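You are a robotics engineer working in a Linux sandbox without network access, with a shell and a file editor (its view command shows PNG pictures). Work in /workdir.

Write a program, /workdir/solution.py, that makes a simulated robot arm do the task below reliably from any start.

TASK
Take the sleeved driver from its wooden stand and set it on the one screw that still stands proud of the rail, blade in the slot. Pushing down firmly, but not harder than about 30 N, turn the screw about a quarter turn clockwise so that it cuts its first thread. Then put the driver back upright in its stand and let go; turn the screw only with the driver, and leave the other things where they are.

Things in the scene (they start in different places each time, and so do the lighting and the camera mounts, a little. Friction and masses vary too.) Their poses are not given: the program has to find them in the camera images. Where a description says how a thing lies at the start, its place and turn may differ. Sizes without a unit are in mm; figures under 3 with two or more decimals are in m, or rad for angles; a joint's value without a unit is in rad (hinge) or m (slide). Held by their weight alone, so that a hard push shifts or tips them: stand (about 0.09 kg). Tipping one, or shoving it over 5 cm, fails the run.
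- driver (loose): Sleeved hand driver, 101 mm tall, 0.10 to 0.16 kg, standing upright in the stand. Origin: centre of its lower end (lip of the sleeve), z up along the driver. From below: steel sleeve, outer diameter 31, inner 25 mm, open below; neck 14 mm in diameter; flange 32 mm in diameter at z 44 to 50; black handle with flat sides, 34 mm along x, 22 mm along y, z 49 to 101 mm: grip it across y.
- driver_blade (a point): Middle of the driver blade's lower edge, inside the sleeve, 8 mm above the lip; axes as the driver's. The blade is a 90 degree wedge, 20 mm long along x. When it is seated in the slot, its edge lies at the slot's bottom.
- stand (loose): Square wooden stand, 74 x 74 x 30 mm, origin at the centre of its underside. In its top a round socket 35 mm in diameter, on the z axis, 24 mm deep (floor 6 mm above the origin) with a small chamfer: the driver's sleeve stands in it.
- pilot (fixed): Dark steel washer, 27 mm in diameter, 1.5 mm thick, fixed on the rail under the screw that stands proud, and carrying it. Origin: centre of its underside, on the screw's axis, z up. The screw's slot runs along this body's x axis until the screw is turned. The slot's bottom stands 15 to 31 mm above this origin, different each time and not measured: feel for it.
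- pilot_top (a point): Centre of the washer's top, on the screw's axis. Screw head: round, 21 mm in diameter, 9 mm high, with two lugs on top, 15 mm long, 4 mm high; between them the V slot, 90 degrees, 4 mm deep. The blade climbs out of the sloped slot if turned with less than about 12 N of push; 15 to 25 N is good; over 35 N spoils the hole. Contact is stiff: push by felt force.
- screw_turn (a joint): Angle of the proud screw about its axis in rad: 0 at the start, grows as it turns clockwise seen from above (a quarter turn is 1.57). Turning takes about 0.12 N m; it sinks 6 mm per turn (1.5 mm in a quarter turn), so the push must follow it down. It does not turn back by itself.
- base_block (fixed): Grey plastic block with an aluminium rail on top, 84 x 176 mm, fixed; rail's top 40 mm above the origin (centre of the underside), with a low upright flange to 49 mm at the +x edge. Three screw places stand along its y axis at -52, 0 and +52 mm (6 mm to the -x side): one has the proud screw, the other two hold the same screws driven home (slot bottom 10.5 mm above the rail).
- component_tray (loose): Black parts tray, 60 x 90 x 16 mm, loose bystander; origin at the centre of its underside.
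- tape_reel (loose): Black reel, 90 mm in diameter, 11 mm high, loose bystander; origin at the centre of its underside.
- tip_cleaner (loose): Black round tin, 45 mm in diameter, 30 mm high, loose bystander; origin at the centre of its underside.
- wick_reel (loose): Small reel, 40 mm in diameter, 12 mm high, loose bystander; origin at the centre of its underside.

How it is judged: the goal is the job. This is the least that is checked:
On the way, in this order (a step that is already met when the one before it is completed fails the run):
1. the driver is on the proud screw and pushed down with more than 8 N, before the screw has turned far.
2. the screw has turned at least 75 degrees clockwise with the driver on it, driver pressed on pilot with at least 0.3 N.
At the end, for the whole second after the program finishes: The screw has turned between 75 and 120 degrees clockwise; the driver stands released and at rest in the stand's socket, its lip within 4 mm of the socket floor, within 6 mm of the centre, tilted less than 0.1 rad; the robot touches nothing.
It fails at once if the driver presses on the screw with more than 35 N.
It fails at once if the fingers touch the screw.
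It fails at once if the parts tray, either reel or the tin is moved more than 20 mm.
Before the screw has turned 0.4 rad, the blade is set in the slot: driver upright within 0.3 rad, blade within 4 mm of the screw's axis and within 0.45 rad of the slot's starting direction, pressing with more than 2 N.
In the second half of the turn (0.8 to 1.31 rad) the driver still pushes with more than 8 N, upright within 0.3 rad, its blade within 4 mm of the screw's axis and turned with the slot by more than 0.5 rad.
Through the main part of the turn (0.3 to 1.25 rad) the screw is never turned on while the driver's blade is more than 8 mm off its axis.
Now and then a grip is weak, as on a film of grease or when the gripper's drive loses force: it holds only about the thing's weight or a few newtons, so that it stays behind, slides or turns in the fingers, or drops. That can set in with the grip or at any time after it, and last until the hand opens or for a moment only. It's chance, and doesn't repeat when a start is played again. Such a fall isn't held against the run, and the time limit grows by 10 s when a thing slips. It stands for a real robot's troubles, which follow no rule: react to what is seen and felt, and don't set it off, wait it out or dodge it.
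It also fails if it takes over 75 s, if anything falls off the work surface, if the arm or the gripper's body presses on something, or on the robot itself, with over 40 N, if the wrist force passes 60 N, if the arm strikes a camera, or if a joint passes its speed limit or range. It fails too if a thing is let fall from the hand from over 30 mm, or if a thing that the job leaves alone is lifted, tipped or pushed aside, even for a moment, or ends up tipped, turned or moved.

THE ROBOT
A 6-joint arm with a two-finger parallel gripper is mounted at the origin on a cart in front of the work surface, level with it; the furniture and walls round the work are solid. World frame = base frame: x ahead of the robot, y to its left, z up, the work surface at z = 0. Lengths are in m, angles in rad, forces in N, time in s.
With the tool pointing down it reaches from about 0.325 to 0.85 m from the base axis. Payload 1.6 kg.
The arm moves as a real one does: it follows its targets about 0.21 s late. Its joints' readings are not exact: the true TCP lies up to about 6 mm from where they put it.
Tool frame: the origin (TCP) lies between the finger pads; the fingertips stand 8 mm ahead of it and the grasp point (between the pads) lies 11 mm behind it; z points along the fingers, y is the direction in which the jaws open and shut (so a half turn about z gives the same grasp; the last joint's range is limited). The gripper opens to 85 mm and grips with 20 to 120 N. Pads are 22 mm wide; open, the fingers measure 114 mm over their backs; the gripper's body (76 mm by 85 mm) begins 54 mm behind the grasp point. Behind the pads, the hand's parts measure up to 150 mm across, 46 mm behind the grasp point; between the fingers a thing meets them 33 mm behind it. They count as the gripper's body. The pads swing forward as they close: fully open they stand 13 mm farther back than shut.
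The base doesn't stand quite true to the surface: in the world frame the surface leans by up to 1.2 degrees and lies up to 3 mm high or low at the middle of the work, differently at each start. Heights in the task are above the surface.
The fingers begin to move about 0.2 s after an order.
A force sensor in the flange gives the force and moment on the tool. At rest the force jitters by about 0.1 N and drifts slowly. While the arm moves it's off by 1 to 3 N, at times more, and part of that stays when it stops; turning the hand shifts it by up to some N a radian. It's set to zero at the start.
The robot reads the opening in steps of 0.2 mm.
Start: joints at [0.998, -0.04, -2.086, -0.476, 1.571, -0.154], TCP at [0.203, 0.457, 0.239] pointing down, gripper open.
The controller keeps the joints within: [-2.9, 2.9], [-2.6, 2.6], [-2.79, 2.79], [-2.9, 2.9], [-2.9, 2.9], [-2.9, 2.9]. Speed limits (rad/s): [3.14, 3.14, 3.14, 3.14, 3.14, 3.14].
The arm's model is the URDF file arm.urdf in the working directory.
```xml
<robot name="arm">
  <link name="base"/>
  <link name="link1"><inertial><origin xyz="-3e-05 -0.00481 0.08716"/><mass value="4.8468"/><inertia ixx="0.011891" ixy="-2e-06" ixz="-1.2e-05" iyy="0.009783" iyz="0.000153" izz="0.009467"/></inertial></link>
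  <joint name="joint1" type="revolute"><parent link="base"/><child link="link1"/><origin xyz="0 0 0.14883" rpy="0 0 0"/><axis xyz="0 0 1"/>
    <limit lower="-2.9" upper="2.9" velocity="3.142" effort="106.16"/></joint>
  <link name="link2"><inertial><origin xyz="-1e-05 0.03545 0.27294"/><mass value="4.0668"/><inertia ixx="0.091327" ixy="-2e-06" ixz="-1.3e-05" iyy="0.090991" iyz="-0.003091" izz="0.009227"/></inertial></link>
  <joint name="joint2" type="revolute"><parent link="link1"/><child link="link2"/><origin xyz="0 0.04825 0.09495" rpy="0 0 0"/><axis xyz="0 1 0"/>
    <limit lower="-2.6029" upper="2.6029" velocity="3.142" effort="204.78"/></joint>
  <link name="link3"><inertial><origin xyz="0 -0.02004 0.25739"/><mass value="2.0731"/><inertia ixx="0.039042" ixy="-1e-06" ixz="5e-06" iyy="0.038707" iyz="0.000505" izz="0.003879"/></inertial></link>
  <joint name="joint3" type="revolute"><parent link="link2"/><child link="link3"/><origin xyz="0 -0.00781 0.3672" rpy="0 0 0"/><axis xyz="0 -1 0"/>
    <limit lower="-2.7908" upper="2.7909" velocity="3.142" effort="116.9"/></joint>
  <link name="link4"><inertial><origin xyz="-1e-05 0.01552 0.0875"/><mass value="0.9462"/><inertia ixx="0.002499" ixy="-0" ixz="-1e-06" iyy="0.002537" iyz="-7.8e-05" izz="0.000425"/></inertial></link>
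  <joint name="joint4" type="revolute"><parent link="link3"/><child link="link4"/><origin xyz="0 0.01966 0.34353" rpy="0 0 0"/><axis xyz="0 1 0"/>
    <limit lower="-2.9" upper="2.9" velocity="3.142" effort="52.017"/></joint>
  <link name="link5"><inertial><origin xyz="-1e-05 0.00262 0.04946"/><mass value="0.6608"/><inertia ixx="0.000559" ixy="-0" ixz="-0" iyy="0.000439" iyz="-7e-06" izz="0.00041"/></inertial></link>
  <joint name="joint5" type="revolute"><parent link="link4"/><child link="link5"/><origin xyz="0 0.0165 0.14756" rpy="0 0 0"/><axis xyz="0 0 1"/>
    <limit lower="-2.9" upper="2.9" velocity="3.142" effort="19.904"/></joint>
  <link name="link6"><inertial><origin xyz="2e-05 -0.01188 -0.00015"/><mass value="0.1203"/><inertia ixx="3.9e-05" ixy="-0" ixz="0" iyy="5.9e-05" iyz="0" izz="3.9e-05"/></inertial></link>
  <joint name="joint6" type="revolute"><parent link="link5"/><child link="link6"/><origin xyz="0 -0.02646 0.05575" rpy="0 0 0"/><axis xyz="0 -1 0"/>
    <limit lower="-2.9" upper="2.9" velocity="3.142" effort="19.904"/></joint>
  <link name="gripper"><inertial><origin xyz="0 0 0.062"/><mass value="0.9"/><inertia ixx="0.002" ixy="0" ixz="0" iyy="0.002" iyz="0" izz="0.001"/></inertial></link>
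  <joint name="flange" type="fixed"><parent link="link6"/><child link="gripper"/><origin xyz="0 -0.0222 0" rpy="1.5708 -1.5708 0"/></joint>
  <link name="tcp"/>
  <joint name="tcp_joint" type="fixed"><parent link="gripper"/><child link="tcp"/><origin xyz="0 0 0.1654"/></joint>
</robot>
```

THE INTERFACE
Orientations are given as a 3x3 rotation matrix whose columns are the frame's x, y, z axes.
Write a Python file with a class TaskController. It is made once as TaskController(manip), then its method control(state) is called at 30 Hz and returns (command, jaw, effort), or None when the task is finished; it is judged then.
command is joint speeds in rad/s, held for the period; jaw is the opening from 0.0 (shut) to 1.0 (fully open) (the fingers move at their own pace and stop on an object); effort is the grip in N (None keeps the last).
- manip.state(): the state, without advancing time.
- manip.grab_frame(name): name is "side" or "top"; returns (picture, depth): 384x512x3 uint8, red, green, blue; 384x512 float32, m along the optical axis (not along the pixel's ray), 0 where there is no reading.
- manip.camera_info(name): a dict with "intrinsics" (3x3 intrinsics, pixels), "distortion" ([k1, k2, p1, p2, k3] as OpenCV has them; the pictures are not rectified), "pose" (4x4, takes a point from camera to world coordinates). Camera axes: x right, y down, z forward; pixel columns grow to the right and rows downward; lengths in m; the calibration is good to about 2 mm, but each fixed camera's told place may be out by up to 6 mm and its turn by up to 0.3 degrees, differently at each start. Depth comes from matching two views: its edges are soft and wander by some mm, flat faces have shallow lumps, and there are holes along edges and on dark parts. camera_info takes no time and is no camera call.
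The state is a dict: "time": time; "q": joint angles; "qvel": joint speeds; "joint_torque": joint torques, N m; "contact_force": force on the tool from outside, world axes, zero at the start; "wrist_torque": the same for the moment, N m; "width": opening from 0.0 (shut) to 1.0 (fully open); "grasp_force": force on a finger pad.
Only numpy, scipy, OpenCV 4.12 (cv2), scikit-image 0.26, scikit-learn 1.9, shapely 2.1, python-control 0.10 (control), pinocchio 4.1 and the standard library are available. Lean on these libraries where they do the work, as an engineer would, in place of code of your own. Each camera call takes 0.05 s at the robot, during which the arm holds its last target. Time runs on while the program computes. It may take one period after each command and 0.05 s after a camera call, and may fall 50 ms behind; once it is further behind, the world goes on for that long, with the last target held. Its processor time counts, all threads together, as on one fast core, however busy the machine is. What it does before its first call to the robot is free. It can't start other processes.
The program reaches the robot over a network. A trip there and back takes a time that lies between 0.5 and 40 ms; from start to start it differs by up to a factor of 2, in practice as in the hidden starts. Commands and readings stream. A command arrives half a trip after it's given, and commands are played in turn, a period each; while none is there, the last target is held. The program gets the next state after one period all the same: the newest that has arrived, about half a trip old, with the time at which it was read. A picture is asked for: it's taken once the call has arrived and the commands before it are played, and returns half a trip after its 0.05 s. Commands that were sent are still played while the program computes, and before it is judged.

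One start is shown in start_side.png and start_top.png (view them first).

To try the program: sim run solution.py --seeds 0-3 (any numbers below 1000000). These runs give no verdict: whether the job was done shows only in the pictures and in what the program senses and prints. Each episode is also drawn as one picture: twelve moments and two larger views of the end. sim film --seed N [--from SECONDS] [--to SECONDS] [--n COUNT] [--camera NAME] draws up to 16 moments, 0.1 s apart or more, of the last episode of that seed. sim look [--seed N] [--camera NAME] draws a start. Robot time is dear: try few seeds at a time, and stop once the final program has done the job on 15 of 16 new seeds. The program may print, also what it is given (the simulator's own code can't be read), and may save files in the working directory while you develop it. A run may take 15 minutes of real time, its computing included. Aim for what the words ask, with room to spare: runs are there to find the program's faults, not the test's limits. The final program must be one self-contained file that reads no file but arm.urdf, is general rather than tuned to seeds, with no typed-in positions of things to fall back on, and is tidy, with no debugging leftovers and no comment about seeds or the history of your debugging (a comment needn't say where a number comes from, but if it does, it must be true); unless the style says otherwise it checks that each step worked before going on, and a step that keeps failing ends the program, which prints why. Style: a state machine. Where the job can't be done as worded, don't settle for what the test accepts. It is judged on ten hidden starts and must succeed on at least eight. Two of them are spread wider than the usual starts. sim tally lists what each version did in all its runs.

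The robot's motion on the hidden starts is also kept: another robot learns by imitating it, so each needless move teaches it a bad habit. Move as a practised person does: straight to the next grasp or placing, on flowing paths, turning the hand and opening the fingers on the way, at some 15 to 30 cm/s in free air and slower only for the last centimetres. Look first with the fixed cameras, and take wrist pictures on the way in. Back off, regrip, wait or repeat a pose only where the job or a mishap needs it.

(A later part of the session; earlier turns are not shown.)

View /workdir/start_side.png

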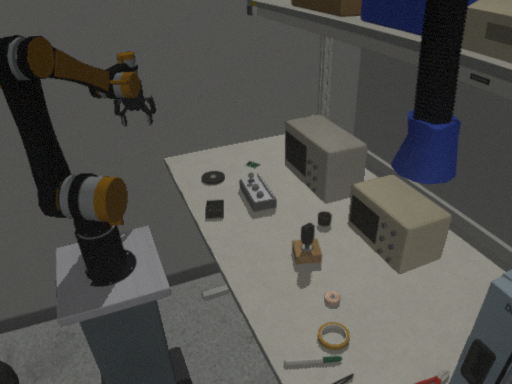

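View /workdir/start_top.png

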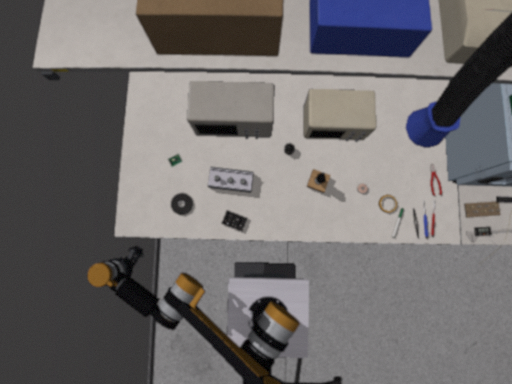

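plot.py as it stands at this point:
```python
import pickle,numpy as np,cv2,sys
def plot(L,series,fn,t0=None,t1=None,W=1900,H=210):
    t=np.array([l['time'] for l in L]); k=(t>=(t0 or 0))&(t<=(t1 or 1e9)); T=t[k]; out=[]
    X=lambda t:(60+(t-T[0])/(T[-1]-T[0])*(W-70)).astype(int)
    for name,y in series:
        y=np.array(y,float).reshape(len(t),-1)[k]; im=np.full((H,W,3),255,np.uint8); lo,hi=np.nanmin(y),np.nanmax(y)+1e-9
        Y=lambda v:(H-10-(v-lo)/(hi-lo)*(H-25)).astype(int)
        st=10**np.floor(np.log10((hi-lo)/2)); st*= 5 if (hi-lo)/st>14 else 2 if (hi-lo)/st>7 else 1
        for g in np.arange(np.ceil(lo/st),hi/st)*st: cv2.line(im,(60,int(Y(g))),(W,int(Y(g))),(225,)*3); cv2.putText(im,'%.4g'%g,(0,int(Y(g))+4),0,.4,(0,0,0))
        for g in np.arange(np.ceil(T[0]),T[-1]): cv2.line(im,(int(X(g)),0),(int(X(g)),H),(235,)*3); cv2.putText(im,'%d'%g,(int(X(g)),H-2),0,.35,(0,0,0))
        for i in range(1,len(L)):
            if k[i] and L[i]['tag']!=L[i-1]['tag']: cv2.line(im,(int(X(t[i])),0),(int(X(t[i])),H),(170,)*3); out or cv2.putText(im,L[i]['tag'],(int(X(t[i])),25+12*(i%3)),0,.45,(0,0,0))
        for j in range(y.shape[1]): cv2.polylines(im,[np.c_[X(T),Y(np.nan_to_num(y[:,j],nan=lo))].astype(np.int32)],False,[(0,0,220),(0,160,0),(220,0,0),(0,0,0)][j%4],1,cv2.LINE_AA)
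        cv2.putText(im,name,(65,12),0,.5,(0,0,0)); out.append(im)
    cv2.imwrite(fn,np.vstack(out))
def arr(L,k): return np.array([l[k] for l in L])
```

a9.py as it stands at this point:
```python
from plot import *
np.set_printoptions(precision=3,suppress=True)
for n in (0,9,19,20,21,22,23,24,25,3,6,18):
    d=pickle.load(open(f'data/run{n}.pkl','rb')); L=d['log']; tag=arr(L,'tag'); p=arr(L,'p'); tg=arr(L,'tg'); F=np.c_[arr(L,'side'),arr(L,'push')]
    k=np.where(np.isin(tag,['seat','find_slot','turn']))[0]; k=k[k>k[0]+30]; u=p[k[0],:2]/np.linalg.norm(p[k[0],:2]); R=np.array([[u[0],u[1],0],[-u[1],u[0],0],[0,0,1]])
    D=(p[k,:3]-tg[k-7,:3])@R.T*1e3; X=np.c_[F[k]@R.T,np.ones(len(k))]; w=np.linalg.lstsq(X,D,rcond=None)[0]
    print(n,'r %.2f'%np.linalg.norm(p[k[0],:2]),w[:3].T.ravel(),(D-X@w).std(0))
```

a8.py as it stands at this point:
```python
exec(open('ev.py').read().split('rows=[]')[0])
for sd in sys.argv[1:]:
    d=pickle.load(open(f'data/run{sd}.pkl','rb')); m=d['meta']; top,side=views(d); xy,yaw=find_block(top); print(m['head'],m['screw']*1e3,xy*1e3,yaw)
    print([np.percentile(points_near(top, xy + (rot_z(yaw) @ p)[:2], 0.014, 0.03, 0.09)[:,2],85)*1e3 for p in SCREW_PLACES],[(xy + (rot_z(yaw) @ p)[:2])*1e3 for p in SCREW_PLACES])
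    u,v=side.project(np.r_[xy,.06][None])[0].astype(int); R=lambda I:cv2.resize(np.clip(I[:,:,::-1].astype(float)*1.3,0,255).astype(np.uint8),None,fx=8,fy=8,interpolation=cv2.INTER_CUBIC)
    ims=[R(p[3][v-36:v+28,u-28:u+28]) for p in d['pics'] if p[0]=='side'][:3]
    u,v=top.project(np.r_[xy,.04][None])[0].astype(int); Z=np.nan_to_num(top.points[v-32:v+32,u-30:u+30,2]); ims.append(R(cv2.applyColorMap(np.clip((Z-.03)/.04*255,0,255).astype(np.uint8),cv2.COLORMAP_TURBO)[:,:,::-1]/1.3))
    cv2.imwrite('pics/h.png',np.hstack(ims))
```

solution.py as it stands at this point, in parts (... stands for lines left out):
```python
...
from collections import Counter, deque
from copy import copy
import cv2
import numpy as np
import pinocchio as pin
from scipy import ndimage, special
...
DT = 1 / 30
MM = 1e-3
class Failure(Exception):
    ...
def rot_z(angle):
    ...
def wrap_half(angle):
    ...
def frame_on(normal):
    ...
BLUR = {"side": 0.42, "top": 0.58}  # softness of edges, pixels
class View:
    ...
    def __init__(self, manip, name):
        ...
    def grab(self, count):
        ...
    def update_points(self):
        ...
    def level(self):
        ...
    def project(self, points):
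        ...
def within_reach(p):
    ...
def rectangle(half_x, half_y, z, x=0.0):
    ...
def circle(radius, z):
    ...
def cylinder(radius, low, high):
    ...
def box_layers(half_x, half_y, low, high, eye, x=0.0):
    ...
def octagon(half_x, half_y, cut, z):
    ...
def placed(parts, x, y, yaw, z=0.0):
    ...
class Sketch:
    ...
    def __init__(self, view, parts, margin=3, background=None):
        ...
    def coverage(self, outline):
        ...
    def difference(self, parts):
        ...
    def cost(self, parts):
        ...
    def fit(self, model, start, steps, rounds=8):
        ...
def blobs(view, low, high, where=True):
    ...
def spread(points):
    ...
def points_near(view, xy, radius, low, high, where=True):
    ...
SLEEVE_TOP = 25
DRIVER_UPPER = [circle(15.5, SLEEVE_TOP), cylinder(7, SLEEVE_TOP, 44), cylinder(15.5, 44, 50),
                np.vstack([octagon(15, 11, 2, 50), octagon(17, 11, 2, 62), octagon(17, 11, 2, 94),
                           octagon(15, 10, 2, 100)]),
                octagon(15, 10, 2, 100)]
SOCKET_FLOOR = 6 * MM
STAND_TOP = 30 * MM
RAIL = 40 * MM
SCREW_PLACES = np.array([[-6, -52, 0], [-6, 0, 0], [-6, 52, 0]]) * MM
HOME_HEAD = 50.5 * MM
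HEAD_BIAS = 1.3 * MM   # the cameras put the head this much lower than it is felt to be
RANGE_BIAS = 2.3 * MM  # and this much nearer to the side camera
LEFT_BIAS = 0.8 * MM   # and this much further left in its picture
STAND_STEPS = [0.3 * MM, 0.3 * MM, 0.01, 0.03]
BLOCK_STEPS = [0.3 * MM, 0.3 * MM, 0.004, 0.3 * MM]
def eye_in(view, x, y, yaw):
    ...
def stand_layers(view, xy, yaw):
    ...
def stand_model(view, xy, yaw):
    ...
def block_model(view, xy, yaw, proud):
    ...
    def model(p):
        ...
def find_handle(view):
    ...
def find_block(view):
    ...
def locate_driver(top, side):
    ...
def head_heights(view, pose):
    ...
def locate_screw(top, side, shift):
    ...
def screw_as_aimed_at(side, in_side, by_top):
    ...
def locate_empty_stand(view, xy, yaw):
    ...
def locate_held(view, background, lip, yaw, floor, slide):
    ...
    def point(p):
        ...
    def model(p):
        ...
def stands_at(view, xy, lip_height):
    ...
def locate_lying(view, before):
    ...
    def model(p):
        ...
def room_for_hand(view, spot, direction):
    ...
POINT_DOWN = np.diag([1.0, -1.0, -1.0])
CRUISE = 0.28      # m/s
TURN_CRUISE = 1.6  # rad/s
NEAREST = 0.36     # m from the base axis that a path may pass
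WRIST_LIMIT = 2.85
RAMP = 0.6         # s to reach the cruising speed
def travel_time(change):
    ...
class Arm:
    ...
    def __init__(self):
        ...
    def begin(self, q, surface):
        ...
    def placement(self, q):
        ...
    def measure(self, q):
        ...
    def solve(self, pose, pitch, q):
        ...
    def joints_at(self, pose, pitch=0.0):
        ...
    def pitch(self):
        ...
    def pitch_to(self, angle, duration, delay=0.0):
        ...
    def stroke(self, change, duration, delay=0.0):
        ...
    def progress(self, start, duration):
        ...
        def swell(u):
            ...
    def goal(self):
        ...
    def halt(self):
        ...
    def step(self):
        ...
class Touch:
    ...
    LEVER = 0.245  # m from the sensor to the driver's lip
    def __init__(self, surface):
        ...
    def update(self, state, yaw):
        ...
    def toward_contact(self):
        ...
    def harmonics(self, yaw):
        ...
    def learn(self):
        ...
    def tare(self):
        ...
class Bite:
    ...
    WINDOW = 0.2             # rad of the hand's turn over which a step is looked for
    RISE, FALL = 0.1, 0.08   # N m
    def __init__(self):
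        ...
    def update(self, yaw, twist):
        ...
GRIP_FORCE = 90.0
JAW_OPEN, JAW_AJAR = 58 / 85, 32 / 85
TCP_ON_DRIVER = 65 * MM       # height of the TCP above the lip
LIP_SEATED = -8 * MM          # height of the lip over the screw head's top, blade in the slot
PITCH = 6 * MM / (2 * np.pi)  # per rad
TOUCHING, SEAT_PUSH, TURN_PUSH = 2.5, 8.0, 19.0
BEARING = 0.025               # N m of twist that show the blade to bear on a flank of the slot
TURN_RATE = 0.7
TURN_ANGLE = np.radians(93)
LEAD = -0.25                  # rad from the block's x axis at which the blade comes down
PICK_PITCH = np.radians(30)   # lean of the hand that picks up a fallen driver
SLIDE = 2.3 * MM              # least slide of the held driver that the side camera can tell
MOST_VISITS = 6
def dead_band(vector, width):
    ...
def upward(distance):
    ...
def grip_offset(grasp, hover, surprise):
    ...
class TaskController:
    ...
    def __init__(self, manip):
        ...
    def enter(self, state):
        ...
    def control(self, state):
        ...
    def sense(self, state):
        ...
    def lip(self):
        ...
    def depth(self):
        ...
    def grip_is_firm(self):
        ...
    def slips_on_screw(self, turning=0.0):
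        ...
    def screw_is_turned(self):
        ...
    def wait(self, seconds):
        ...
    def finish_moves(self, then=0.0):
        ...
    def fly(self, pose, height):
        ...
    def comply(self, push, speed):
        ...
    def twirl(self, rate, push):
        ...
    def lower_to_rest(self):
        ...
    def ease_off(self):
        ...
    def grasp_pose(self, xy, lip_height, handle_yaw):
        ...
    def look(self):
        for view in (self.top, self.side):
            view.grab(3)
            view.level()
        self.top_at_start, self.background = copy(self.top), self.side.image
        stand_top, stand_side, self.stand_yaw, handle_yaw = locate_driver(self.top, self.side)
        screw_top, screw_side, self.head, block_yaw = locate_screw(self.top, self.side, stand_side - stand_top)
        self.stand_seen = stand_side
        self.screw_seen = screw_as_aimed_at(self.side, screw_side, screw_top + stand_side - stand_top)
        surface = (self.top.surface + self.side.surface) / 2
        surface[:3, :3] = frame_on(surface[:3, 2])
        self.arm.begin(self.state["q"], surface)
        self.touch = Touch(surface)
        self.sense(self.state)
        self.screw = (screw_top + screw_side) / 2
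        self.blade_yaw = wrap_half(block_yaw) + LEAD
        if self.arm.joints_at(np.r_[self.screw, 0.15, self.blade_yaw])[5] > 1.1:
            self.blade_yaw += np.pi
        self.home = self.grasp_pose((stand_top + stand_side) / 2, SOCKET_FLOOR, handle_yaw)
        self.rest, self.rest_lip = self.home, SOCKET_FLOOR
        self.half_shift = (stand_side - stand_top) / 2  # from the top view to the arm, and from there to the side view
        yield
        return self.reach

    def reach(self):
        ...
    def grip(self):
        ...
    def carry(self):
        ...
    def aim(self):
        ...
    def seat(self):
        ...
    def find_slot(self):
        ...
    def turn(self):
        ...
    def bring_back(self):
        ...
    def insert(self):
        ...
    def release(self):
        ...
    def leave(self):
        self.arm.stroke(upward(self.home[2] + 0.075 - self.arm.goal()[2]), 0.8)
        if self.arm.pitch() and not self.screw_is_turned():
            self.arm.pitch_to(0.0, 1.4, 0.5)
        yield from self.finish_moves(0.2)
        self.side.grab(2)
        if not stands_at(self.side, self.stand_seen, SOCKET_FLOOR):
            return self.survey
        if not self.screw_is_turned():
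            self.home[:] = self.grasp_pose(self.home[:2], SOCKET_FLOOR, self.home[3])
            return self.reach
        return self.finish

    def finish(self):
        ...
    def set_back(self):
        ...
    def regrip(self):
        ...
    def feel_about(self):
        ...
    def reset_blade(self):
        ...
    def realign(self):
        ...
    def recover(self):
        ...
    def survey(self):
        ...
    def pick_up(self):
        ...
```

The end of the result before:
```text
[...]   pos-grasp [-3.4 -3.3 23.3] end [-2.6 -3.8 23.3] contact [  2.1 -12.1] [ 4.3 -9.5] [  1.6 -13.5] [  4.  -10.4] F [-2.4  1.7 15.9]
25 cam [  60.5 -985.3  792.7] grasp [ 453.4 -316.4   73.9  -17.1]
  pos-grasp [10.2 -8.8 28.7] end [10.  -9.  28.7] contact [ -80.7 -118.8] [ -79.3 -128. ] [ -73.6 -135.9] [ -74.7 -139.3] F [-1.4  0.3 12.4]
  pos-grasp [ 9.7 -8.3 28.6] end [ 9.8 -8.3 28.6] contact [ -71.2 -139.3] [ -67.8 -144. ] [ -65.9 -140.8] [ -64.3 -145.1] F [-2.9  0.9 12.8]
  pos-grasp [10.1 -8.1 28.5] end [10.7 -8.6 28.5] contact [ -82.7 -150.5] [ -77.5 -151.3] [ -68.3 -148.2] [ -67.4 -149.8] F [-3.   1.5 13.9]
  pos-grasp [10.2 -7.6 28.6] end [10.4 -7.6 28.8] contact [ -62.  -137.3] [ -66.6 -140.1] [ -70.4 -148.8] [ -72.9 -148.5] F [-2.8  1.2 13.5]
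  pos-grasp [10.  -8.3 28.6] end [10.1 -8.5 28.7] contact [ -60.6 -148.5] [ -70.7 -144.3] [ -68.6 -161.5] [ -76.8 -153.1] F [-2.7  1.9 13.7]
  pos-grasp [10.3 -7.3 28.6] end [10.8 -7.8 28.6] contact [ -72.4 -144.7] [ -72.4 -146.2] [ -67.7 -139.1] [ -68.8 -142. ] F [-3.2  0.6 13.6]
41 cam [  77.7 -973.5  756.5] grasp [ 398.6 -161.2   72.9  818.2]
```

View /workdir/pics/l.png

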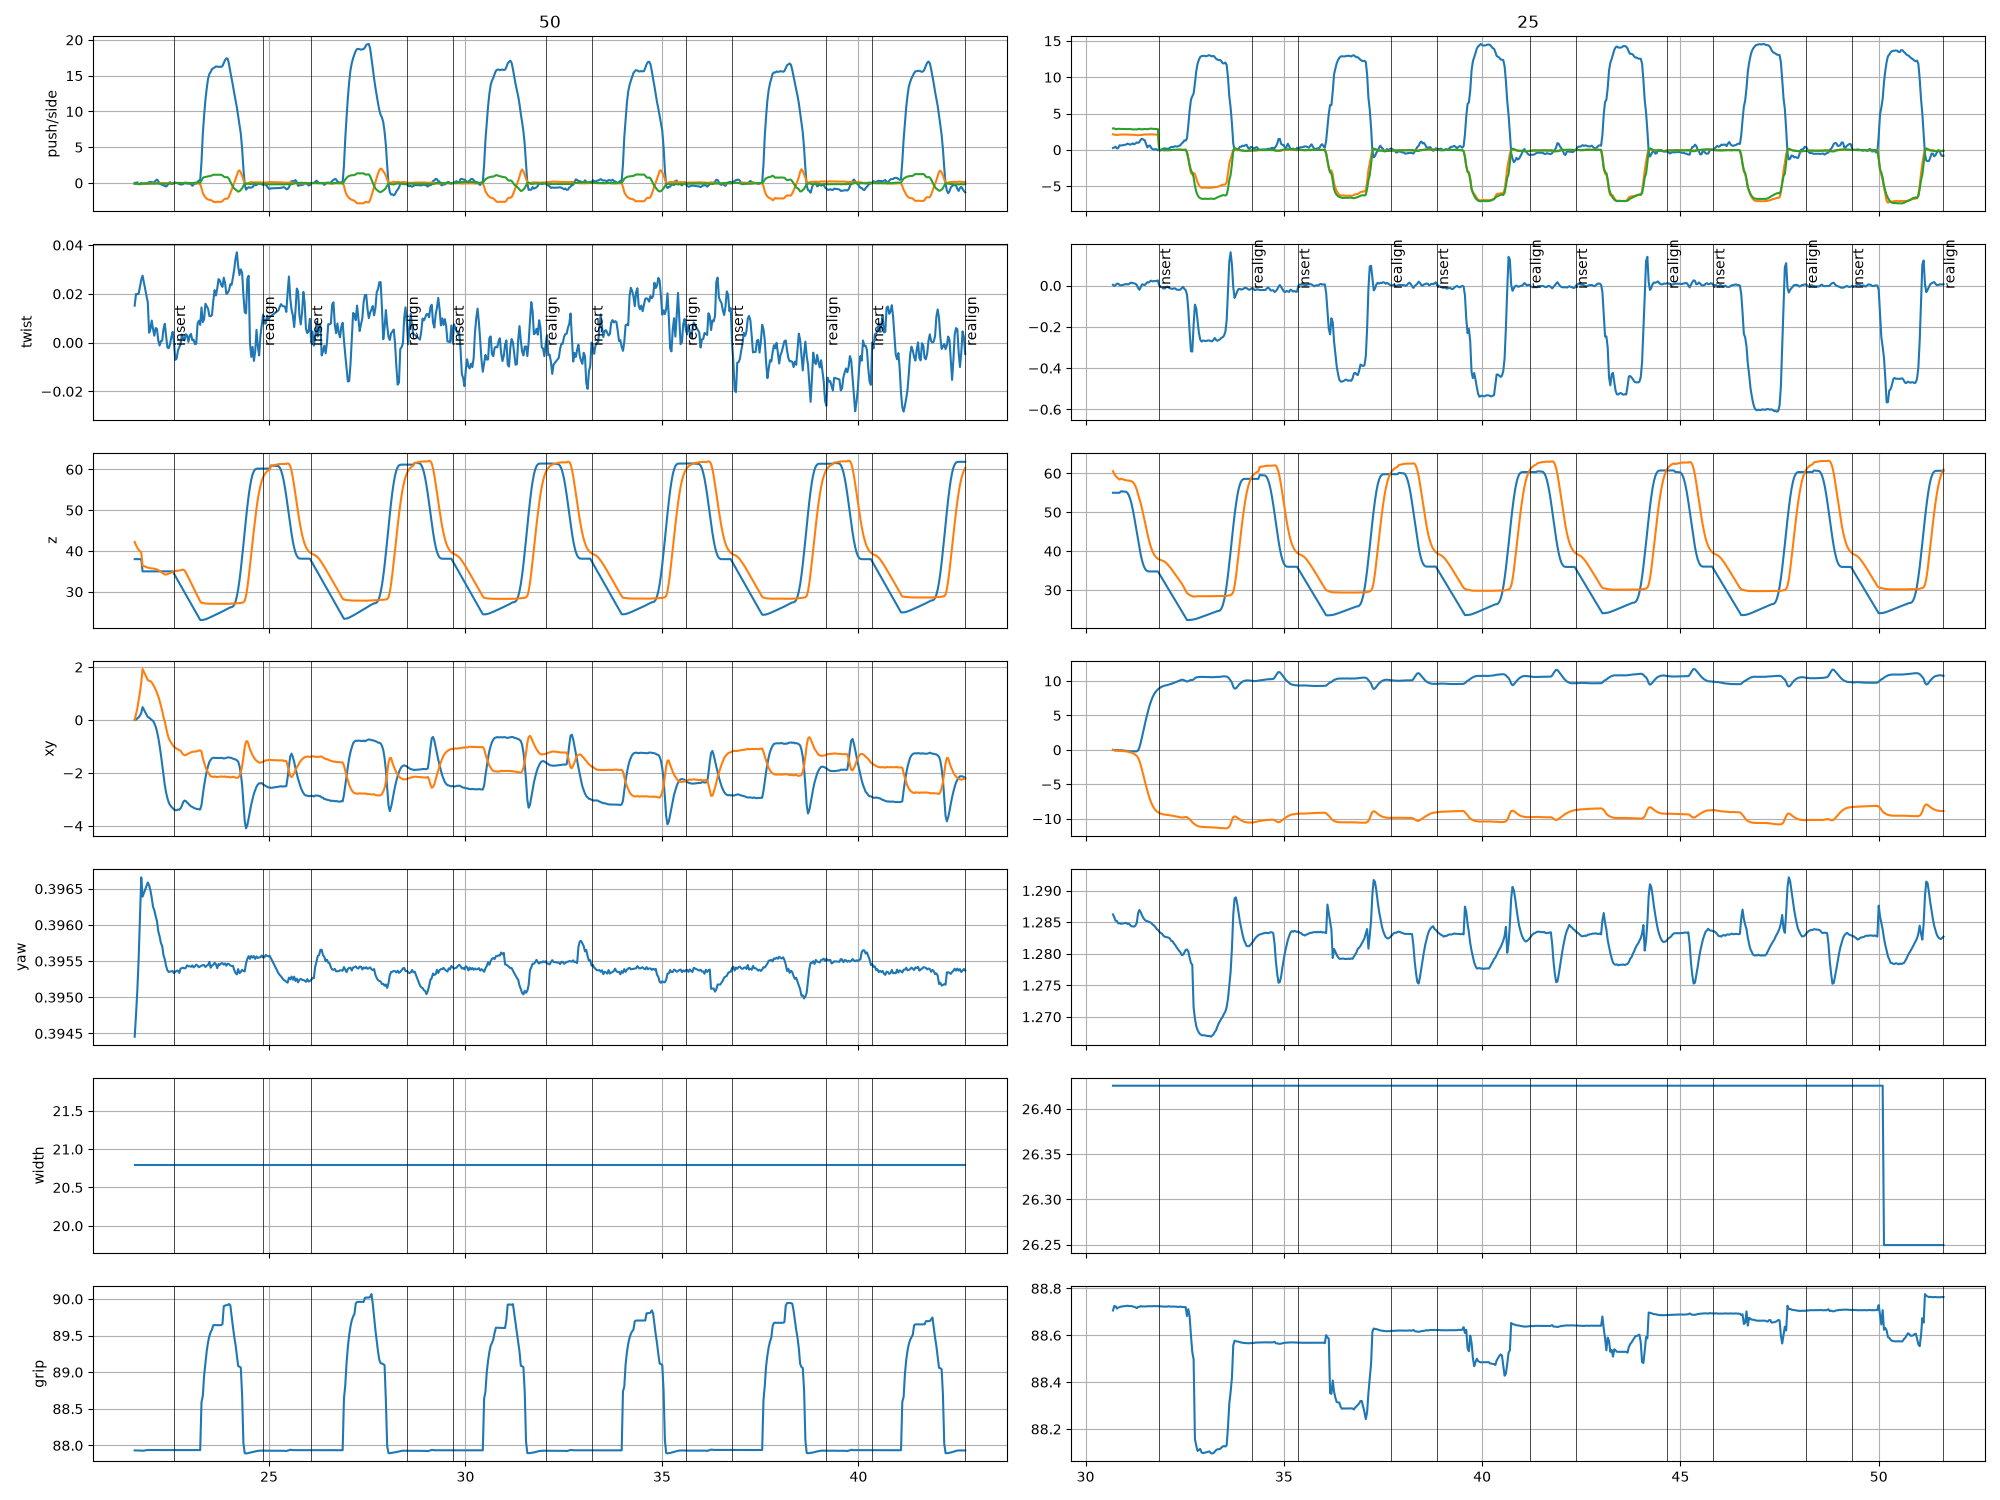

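```bash
cd /workdir && cat > ra.py <<'E'
import pickle,sys
from plot import arr
exec(open('p_head.py').read()+open('p_vis.py').read()+open('p_obj.py').read())
np.set_printoptions(precision=1,suppress=True,linewidth=170)
T=[]
for n in sys.argv[1:]:
    d=pickle.load(open(f'data/run{n}.pkl','rb')); L=d['log']; m=d['meta']; tag=arr(L,'tag'); p=arr(L,'p')
    class M_: camera_info=lambda s,n: d['info'][n]
    v=View(M_(),'side'); v.pose=d['poses']['side']
    def use(q): v.image=q[3].astype(np.float32); v.depth=q[4]; v.update_points()
    E=[q for q in d['pics'] if q[1] in('aim','survey') and q[0]=='side'][-1]; use(E); bg=v.image
    s0=locate_empty_stand(v,m['stand_seen'],m['stand_yaw']); print(n,'socket old',(s0-m['stand_seen'])*1e3)
    k=np.where(tag=='insert')[0]; end=p[k[-1]]; ok=tag[k[-1]+1]=='release' if k[-1]+1<len(tag) else False
    th=end[2]-(.006 if ok else .0295)
    for q in [q for q in d['pics'] if q[1]=='realign']:
        use(q); s=locate_empty_stand(v,m['stand_seen'],m['stand_yaw']); lip=np.r_[s,q[5][2]-th]
        top=points_near(v,m['stand_seen'],.075,.024,.036); 
        a=locate_held(v,bg,lip,q[5][3],.036,0); eye=v.pose[:3,3]; h=eye+(a-eye)*(lip[2]-eye[2])/(a[2]-eye[2])
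        ref=end[:2] if ok else p[np.where(tag=='carry')[0][0],:2]
        print('  z %.0f socket now'%(lip[2]*1e3),(s-m['stand_seen'])*1e3,'depth centroid',(top[:,:2].mean(0)-m['stand_seen'])*1e3,'dz %.1f'%((a[2]-lip[2])*1e3),'goal err by depth',(q[5][:2]+s0-a[:2]-ref)*1e3,'by height',(q[5][:2]+s0-h[:2]-ref)*1e3,ok)
    c=v.project(np.array([[*s,.04]]))[0]; Z=8; R=28; Mx=np.array([[Z,0,R*Z-Z*c[0]],[0,Z,R*Z-Z*c[1]]]); im=cv2.warpAffine(v.image,Mx,(2*R*Z,2*R*Z),flags=cv2.INTER_CUBIC).clip(0,255).astype(np.uint8)[...,::-1].copy()
    for P,col in((circle(17.5,30)+np.r_[s0,0],(0,0,255)),(circle(17.5,30)+np.r_[s,0],(0,255,0)),(circle(15.5,0)+h,(255,0,0))): cv2.polylines(im,[(v.project(P)@Mx[:,:2].T+Mx[:,2]).astype(np.int32)],True,col)
    T.append(im)
cv2.imwrite('pics/h.png',np.hstack(T[:4]))
E
OMP_NUM_THREADS=1 python3 ra.py 50 25 41 46 43 49 18 20 21 23 24
```

View /workdir/pics/h.png

```text
50 socket old [-0.6 -0.1]
Traceback (most recent call last):
  File "/workdir/ra.py", line 18, in <module>
    a=locate_held(v,bg,lip,q[5][3],.036,0); eye=v.pose[:3,3]; h=eye+(a-eye)*(lip[2]-eye[2])/(a[2]-eye[2])
                                                                     ~^~~~
TypeError: unsupported operand type(s) for -: 'NoneType' and 'float'
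```

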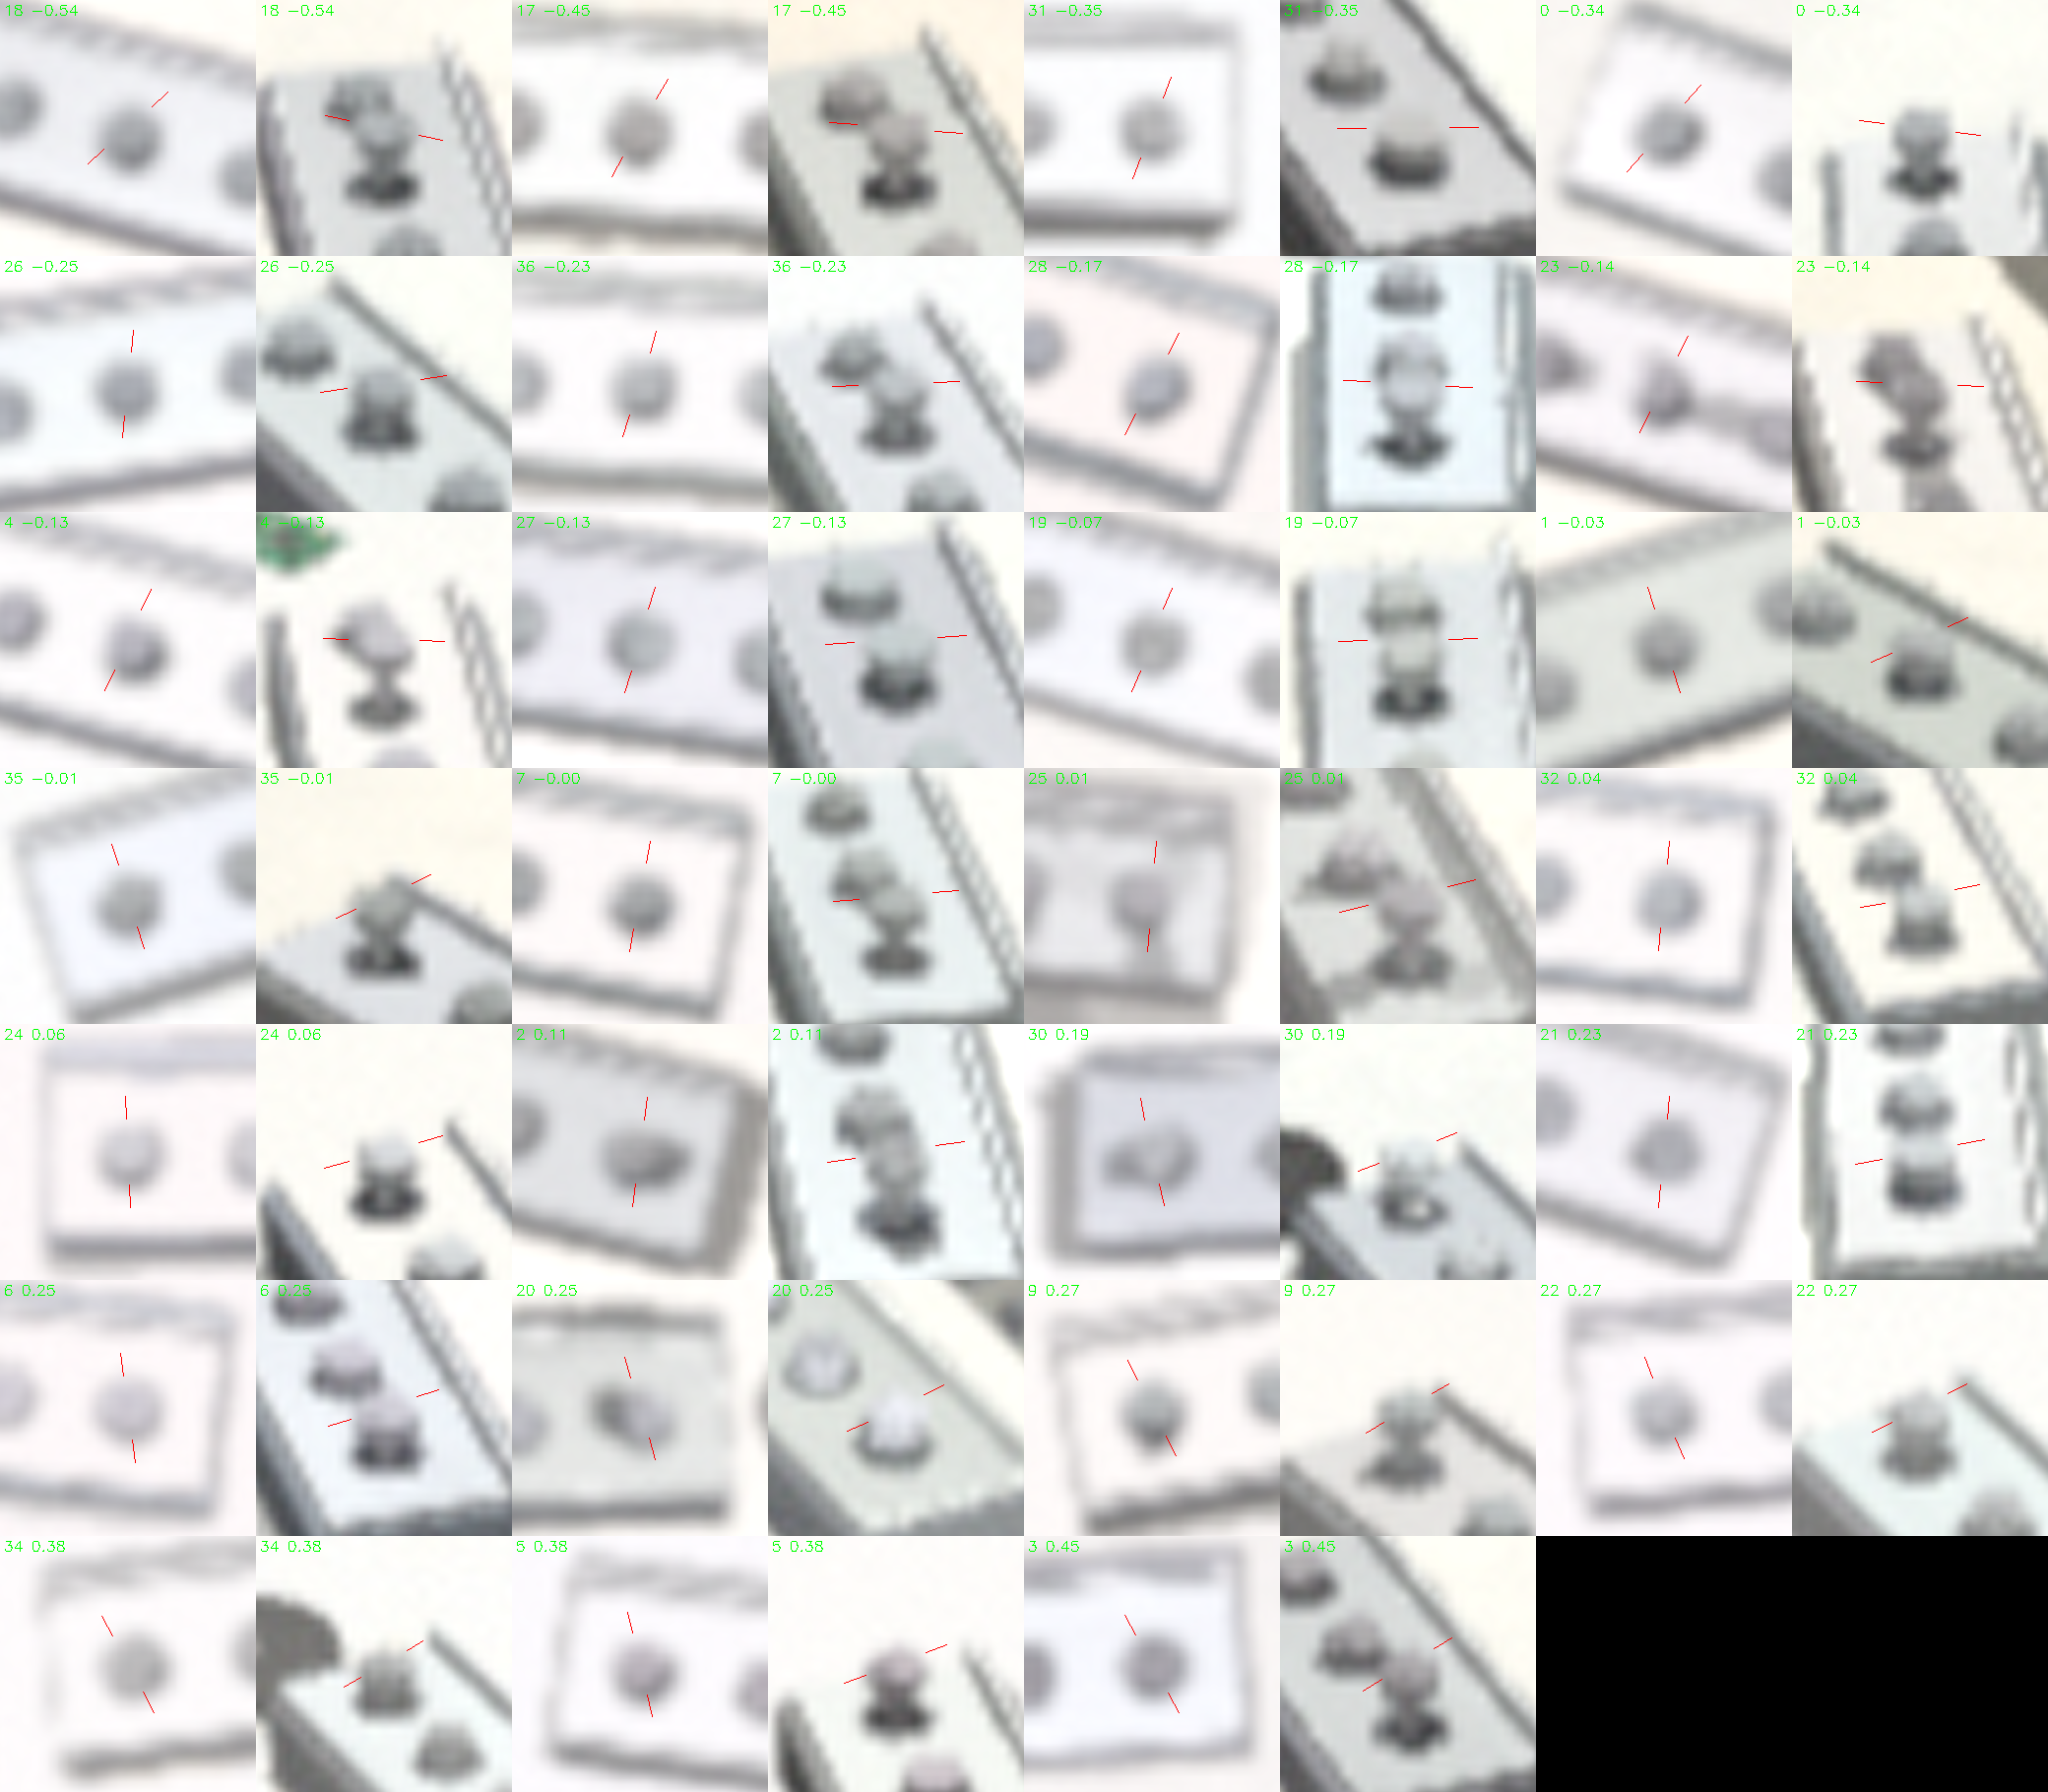

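```bash
cd /workdir && python3 - <<'E'
s=open('ra.py').read()
s=s.replace("th=end[2]-(.006 if ok else .0295)","th=p[k,2].min()-(.006 if ok else .0295)")
s=s.replace("a=locate_held(v,bg,lip,q[5][3],.036,0); eye","a=locate_held(v,bg,lip,q[5][3],.036,0)\n        if a is None: print('  none',lip); continue\n        eye")
open('ra.py','w').write(s)
E
OMP_NUM_THREADS=1 python3 ra.py 50 25 41 46 43 49 18 20 21 23 24
```

```text
50 socket old [-0.6 -0.1]
  z 39 socket now [-0.8 -0.8] depth centroid [-6.  -7.6] dz -3.3 goal err by depth [-3.3 -2.1] by height [-1.5  1.4] False
  z 63 socket now [-0.6  0.3] depth centroid [-5.3 -7.1] dz -0.9 goal err by depth [-3.1 -2.2] by height [-2.6 -1.2] False
  z 63 socket now [-0.6  0.3] depth centroid [-5.2 -5.8] dz -0.9 goal err by depth [-2.9 -2.1] by height [-2.4 -1.1] False
  z 63 socket now [-0.6  0.2] depth centroid [-4.5 -5.9] dz -1.3 goal err by depth [-3.6 -3.2] by height [-2.8 -1.7] False
  z 63 socket now [-0.6  0.2] depth centroid [-6.1 -6.5] dz -1.2 goal err by depth [-3.4 -2.6] by height [-2.7 -1.2] False
  z 63 socket now [-0.6  0.3] depth centroid [-4.1 -5.4] dz -0.8 goal err by depth [-3.4 -2.8] by height [-2.9 -1.9] False
25 socket old [  0.3 -17.4]
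  z 60 socket now [  0.1 -18. ] depth centroid [ -2.8 -20.5] dz -0.8 goal err by depth [10.3 -7.6] by height [10.8 -6.9] False
  z 62 socket now [  0. -18.] depth centroid [ -4.4 -22. ] dz 0.5 goal err by depth [ 9.7 -7.4] by height [ 9.4 -7.8] False
  z 62 socket now [ -0. -18.] depth centroid [ -4.5 -22. ] dz 0.4 goal err by depth [ 9.5 -7.2] by height [ 9.3 -7.6] False
  z 62 socket now [  0. -18.] depth centroid [ -3.6 -21.8] dz 1.3 goal err by depth [10.2 -7.2] by height [ 9.4 -8.4] False
  z 62 socket now [  0. -18.] depth centroid [ -4.7 -22.7] dz -0.9 goal err by depth [ 8.8 -8. ] by height [ 9.3 -7.2] False
  z 62 socket now [ -0. -18.] depth centroid [ -5.4 -23.2] dz 1.3 goal err by depth [ 9.9 -7. ] by height [ 9.2 -8.1] False
41 socket old [-2.8  1.8]
  z 40 socket now [-4.5 -2. ] depth centroid [-7.8 -7.7] dz -2.3 goal err by depth [0.1 0.1] by height [1.1 2.7] True
46 socket old [-0.6  0.8]
  z 46 socket now [-0.5  0.8] depth centroid [-6.5 -8.8] dz 0.6 goal err by depth [-1.4 -0.4] by height [-1.8 -1. ] True
43 socket old [-0.4 -0.6]
  z 39 socket now [-0.  -0.2] depth centroid [ -6.5 -11.1] dz 1.1 goal err by depth [0.2 0.4] by height [-0.5 -0.7] True
49 socket old [-1.2 -2.3]
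  z 40 socket now [-0.7 -1.7] depth centroid [ -6.6 -10.6] dz 0.7 goal err by depth [0.2 0.2] by height [-0.3 -0.5] True
18 socket old [-2.2  3.2]
  z 37 socket now [-2.5  3.2] depth centroid [-10.1  -4.1] dz -0.7 goal err by depth [0.3 0.5] by height [0.8 1.1] True
20 socket old [ 0.5 -1. ]
  z 42 socket now [ 0.6 -0.9] depth centroid [-7.3 -8.5] dz -0.9 goal err by depth [-0.3  0.6] by height [0.4 1.4] True
21 socket old [-2.1  2.9]
  z 53 socket now [-2.3  3.3] depth centroid [-5.8 -6.7] dz -2.4 goal err by depth [-0.6  0.2] by height [0.7 2.8] True
23 socket old [-3.1 -4.4]
  z 64 socket now [-0.7 -3.3] depth centroid [-7.  -8.1] dz -2.6 goal err by depth [-1.   1.2] by height [1.  3.9] True
24 socket old [-1.6  3.4]
  z 40 socket now [-2.4  3.1] depth centroid [-7.5 -3. ] dz -1.0 goal err by depth [-0.5 -0.4] by height [0.  0.5] True
```

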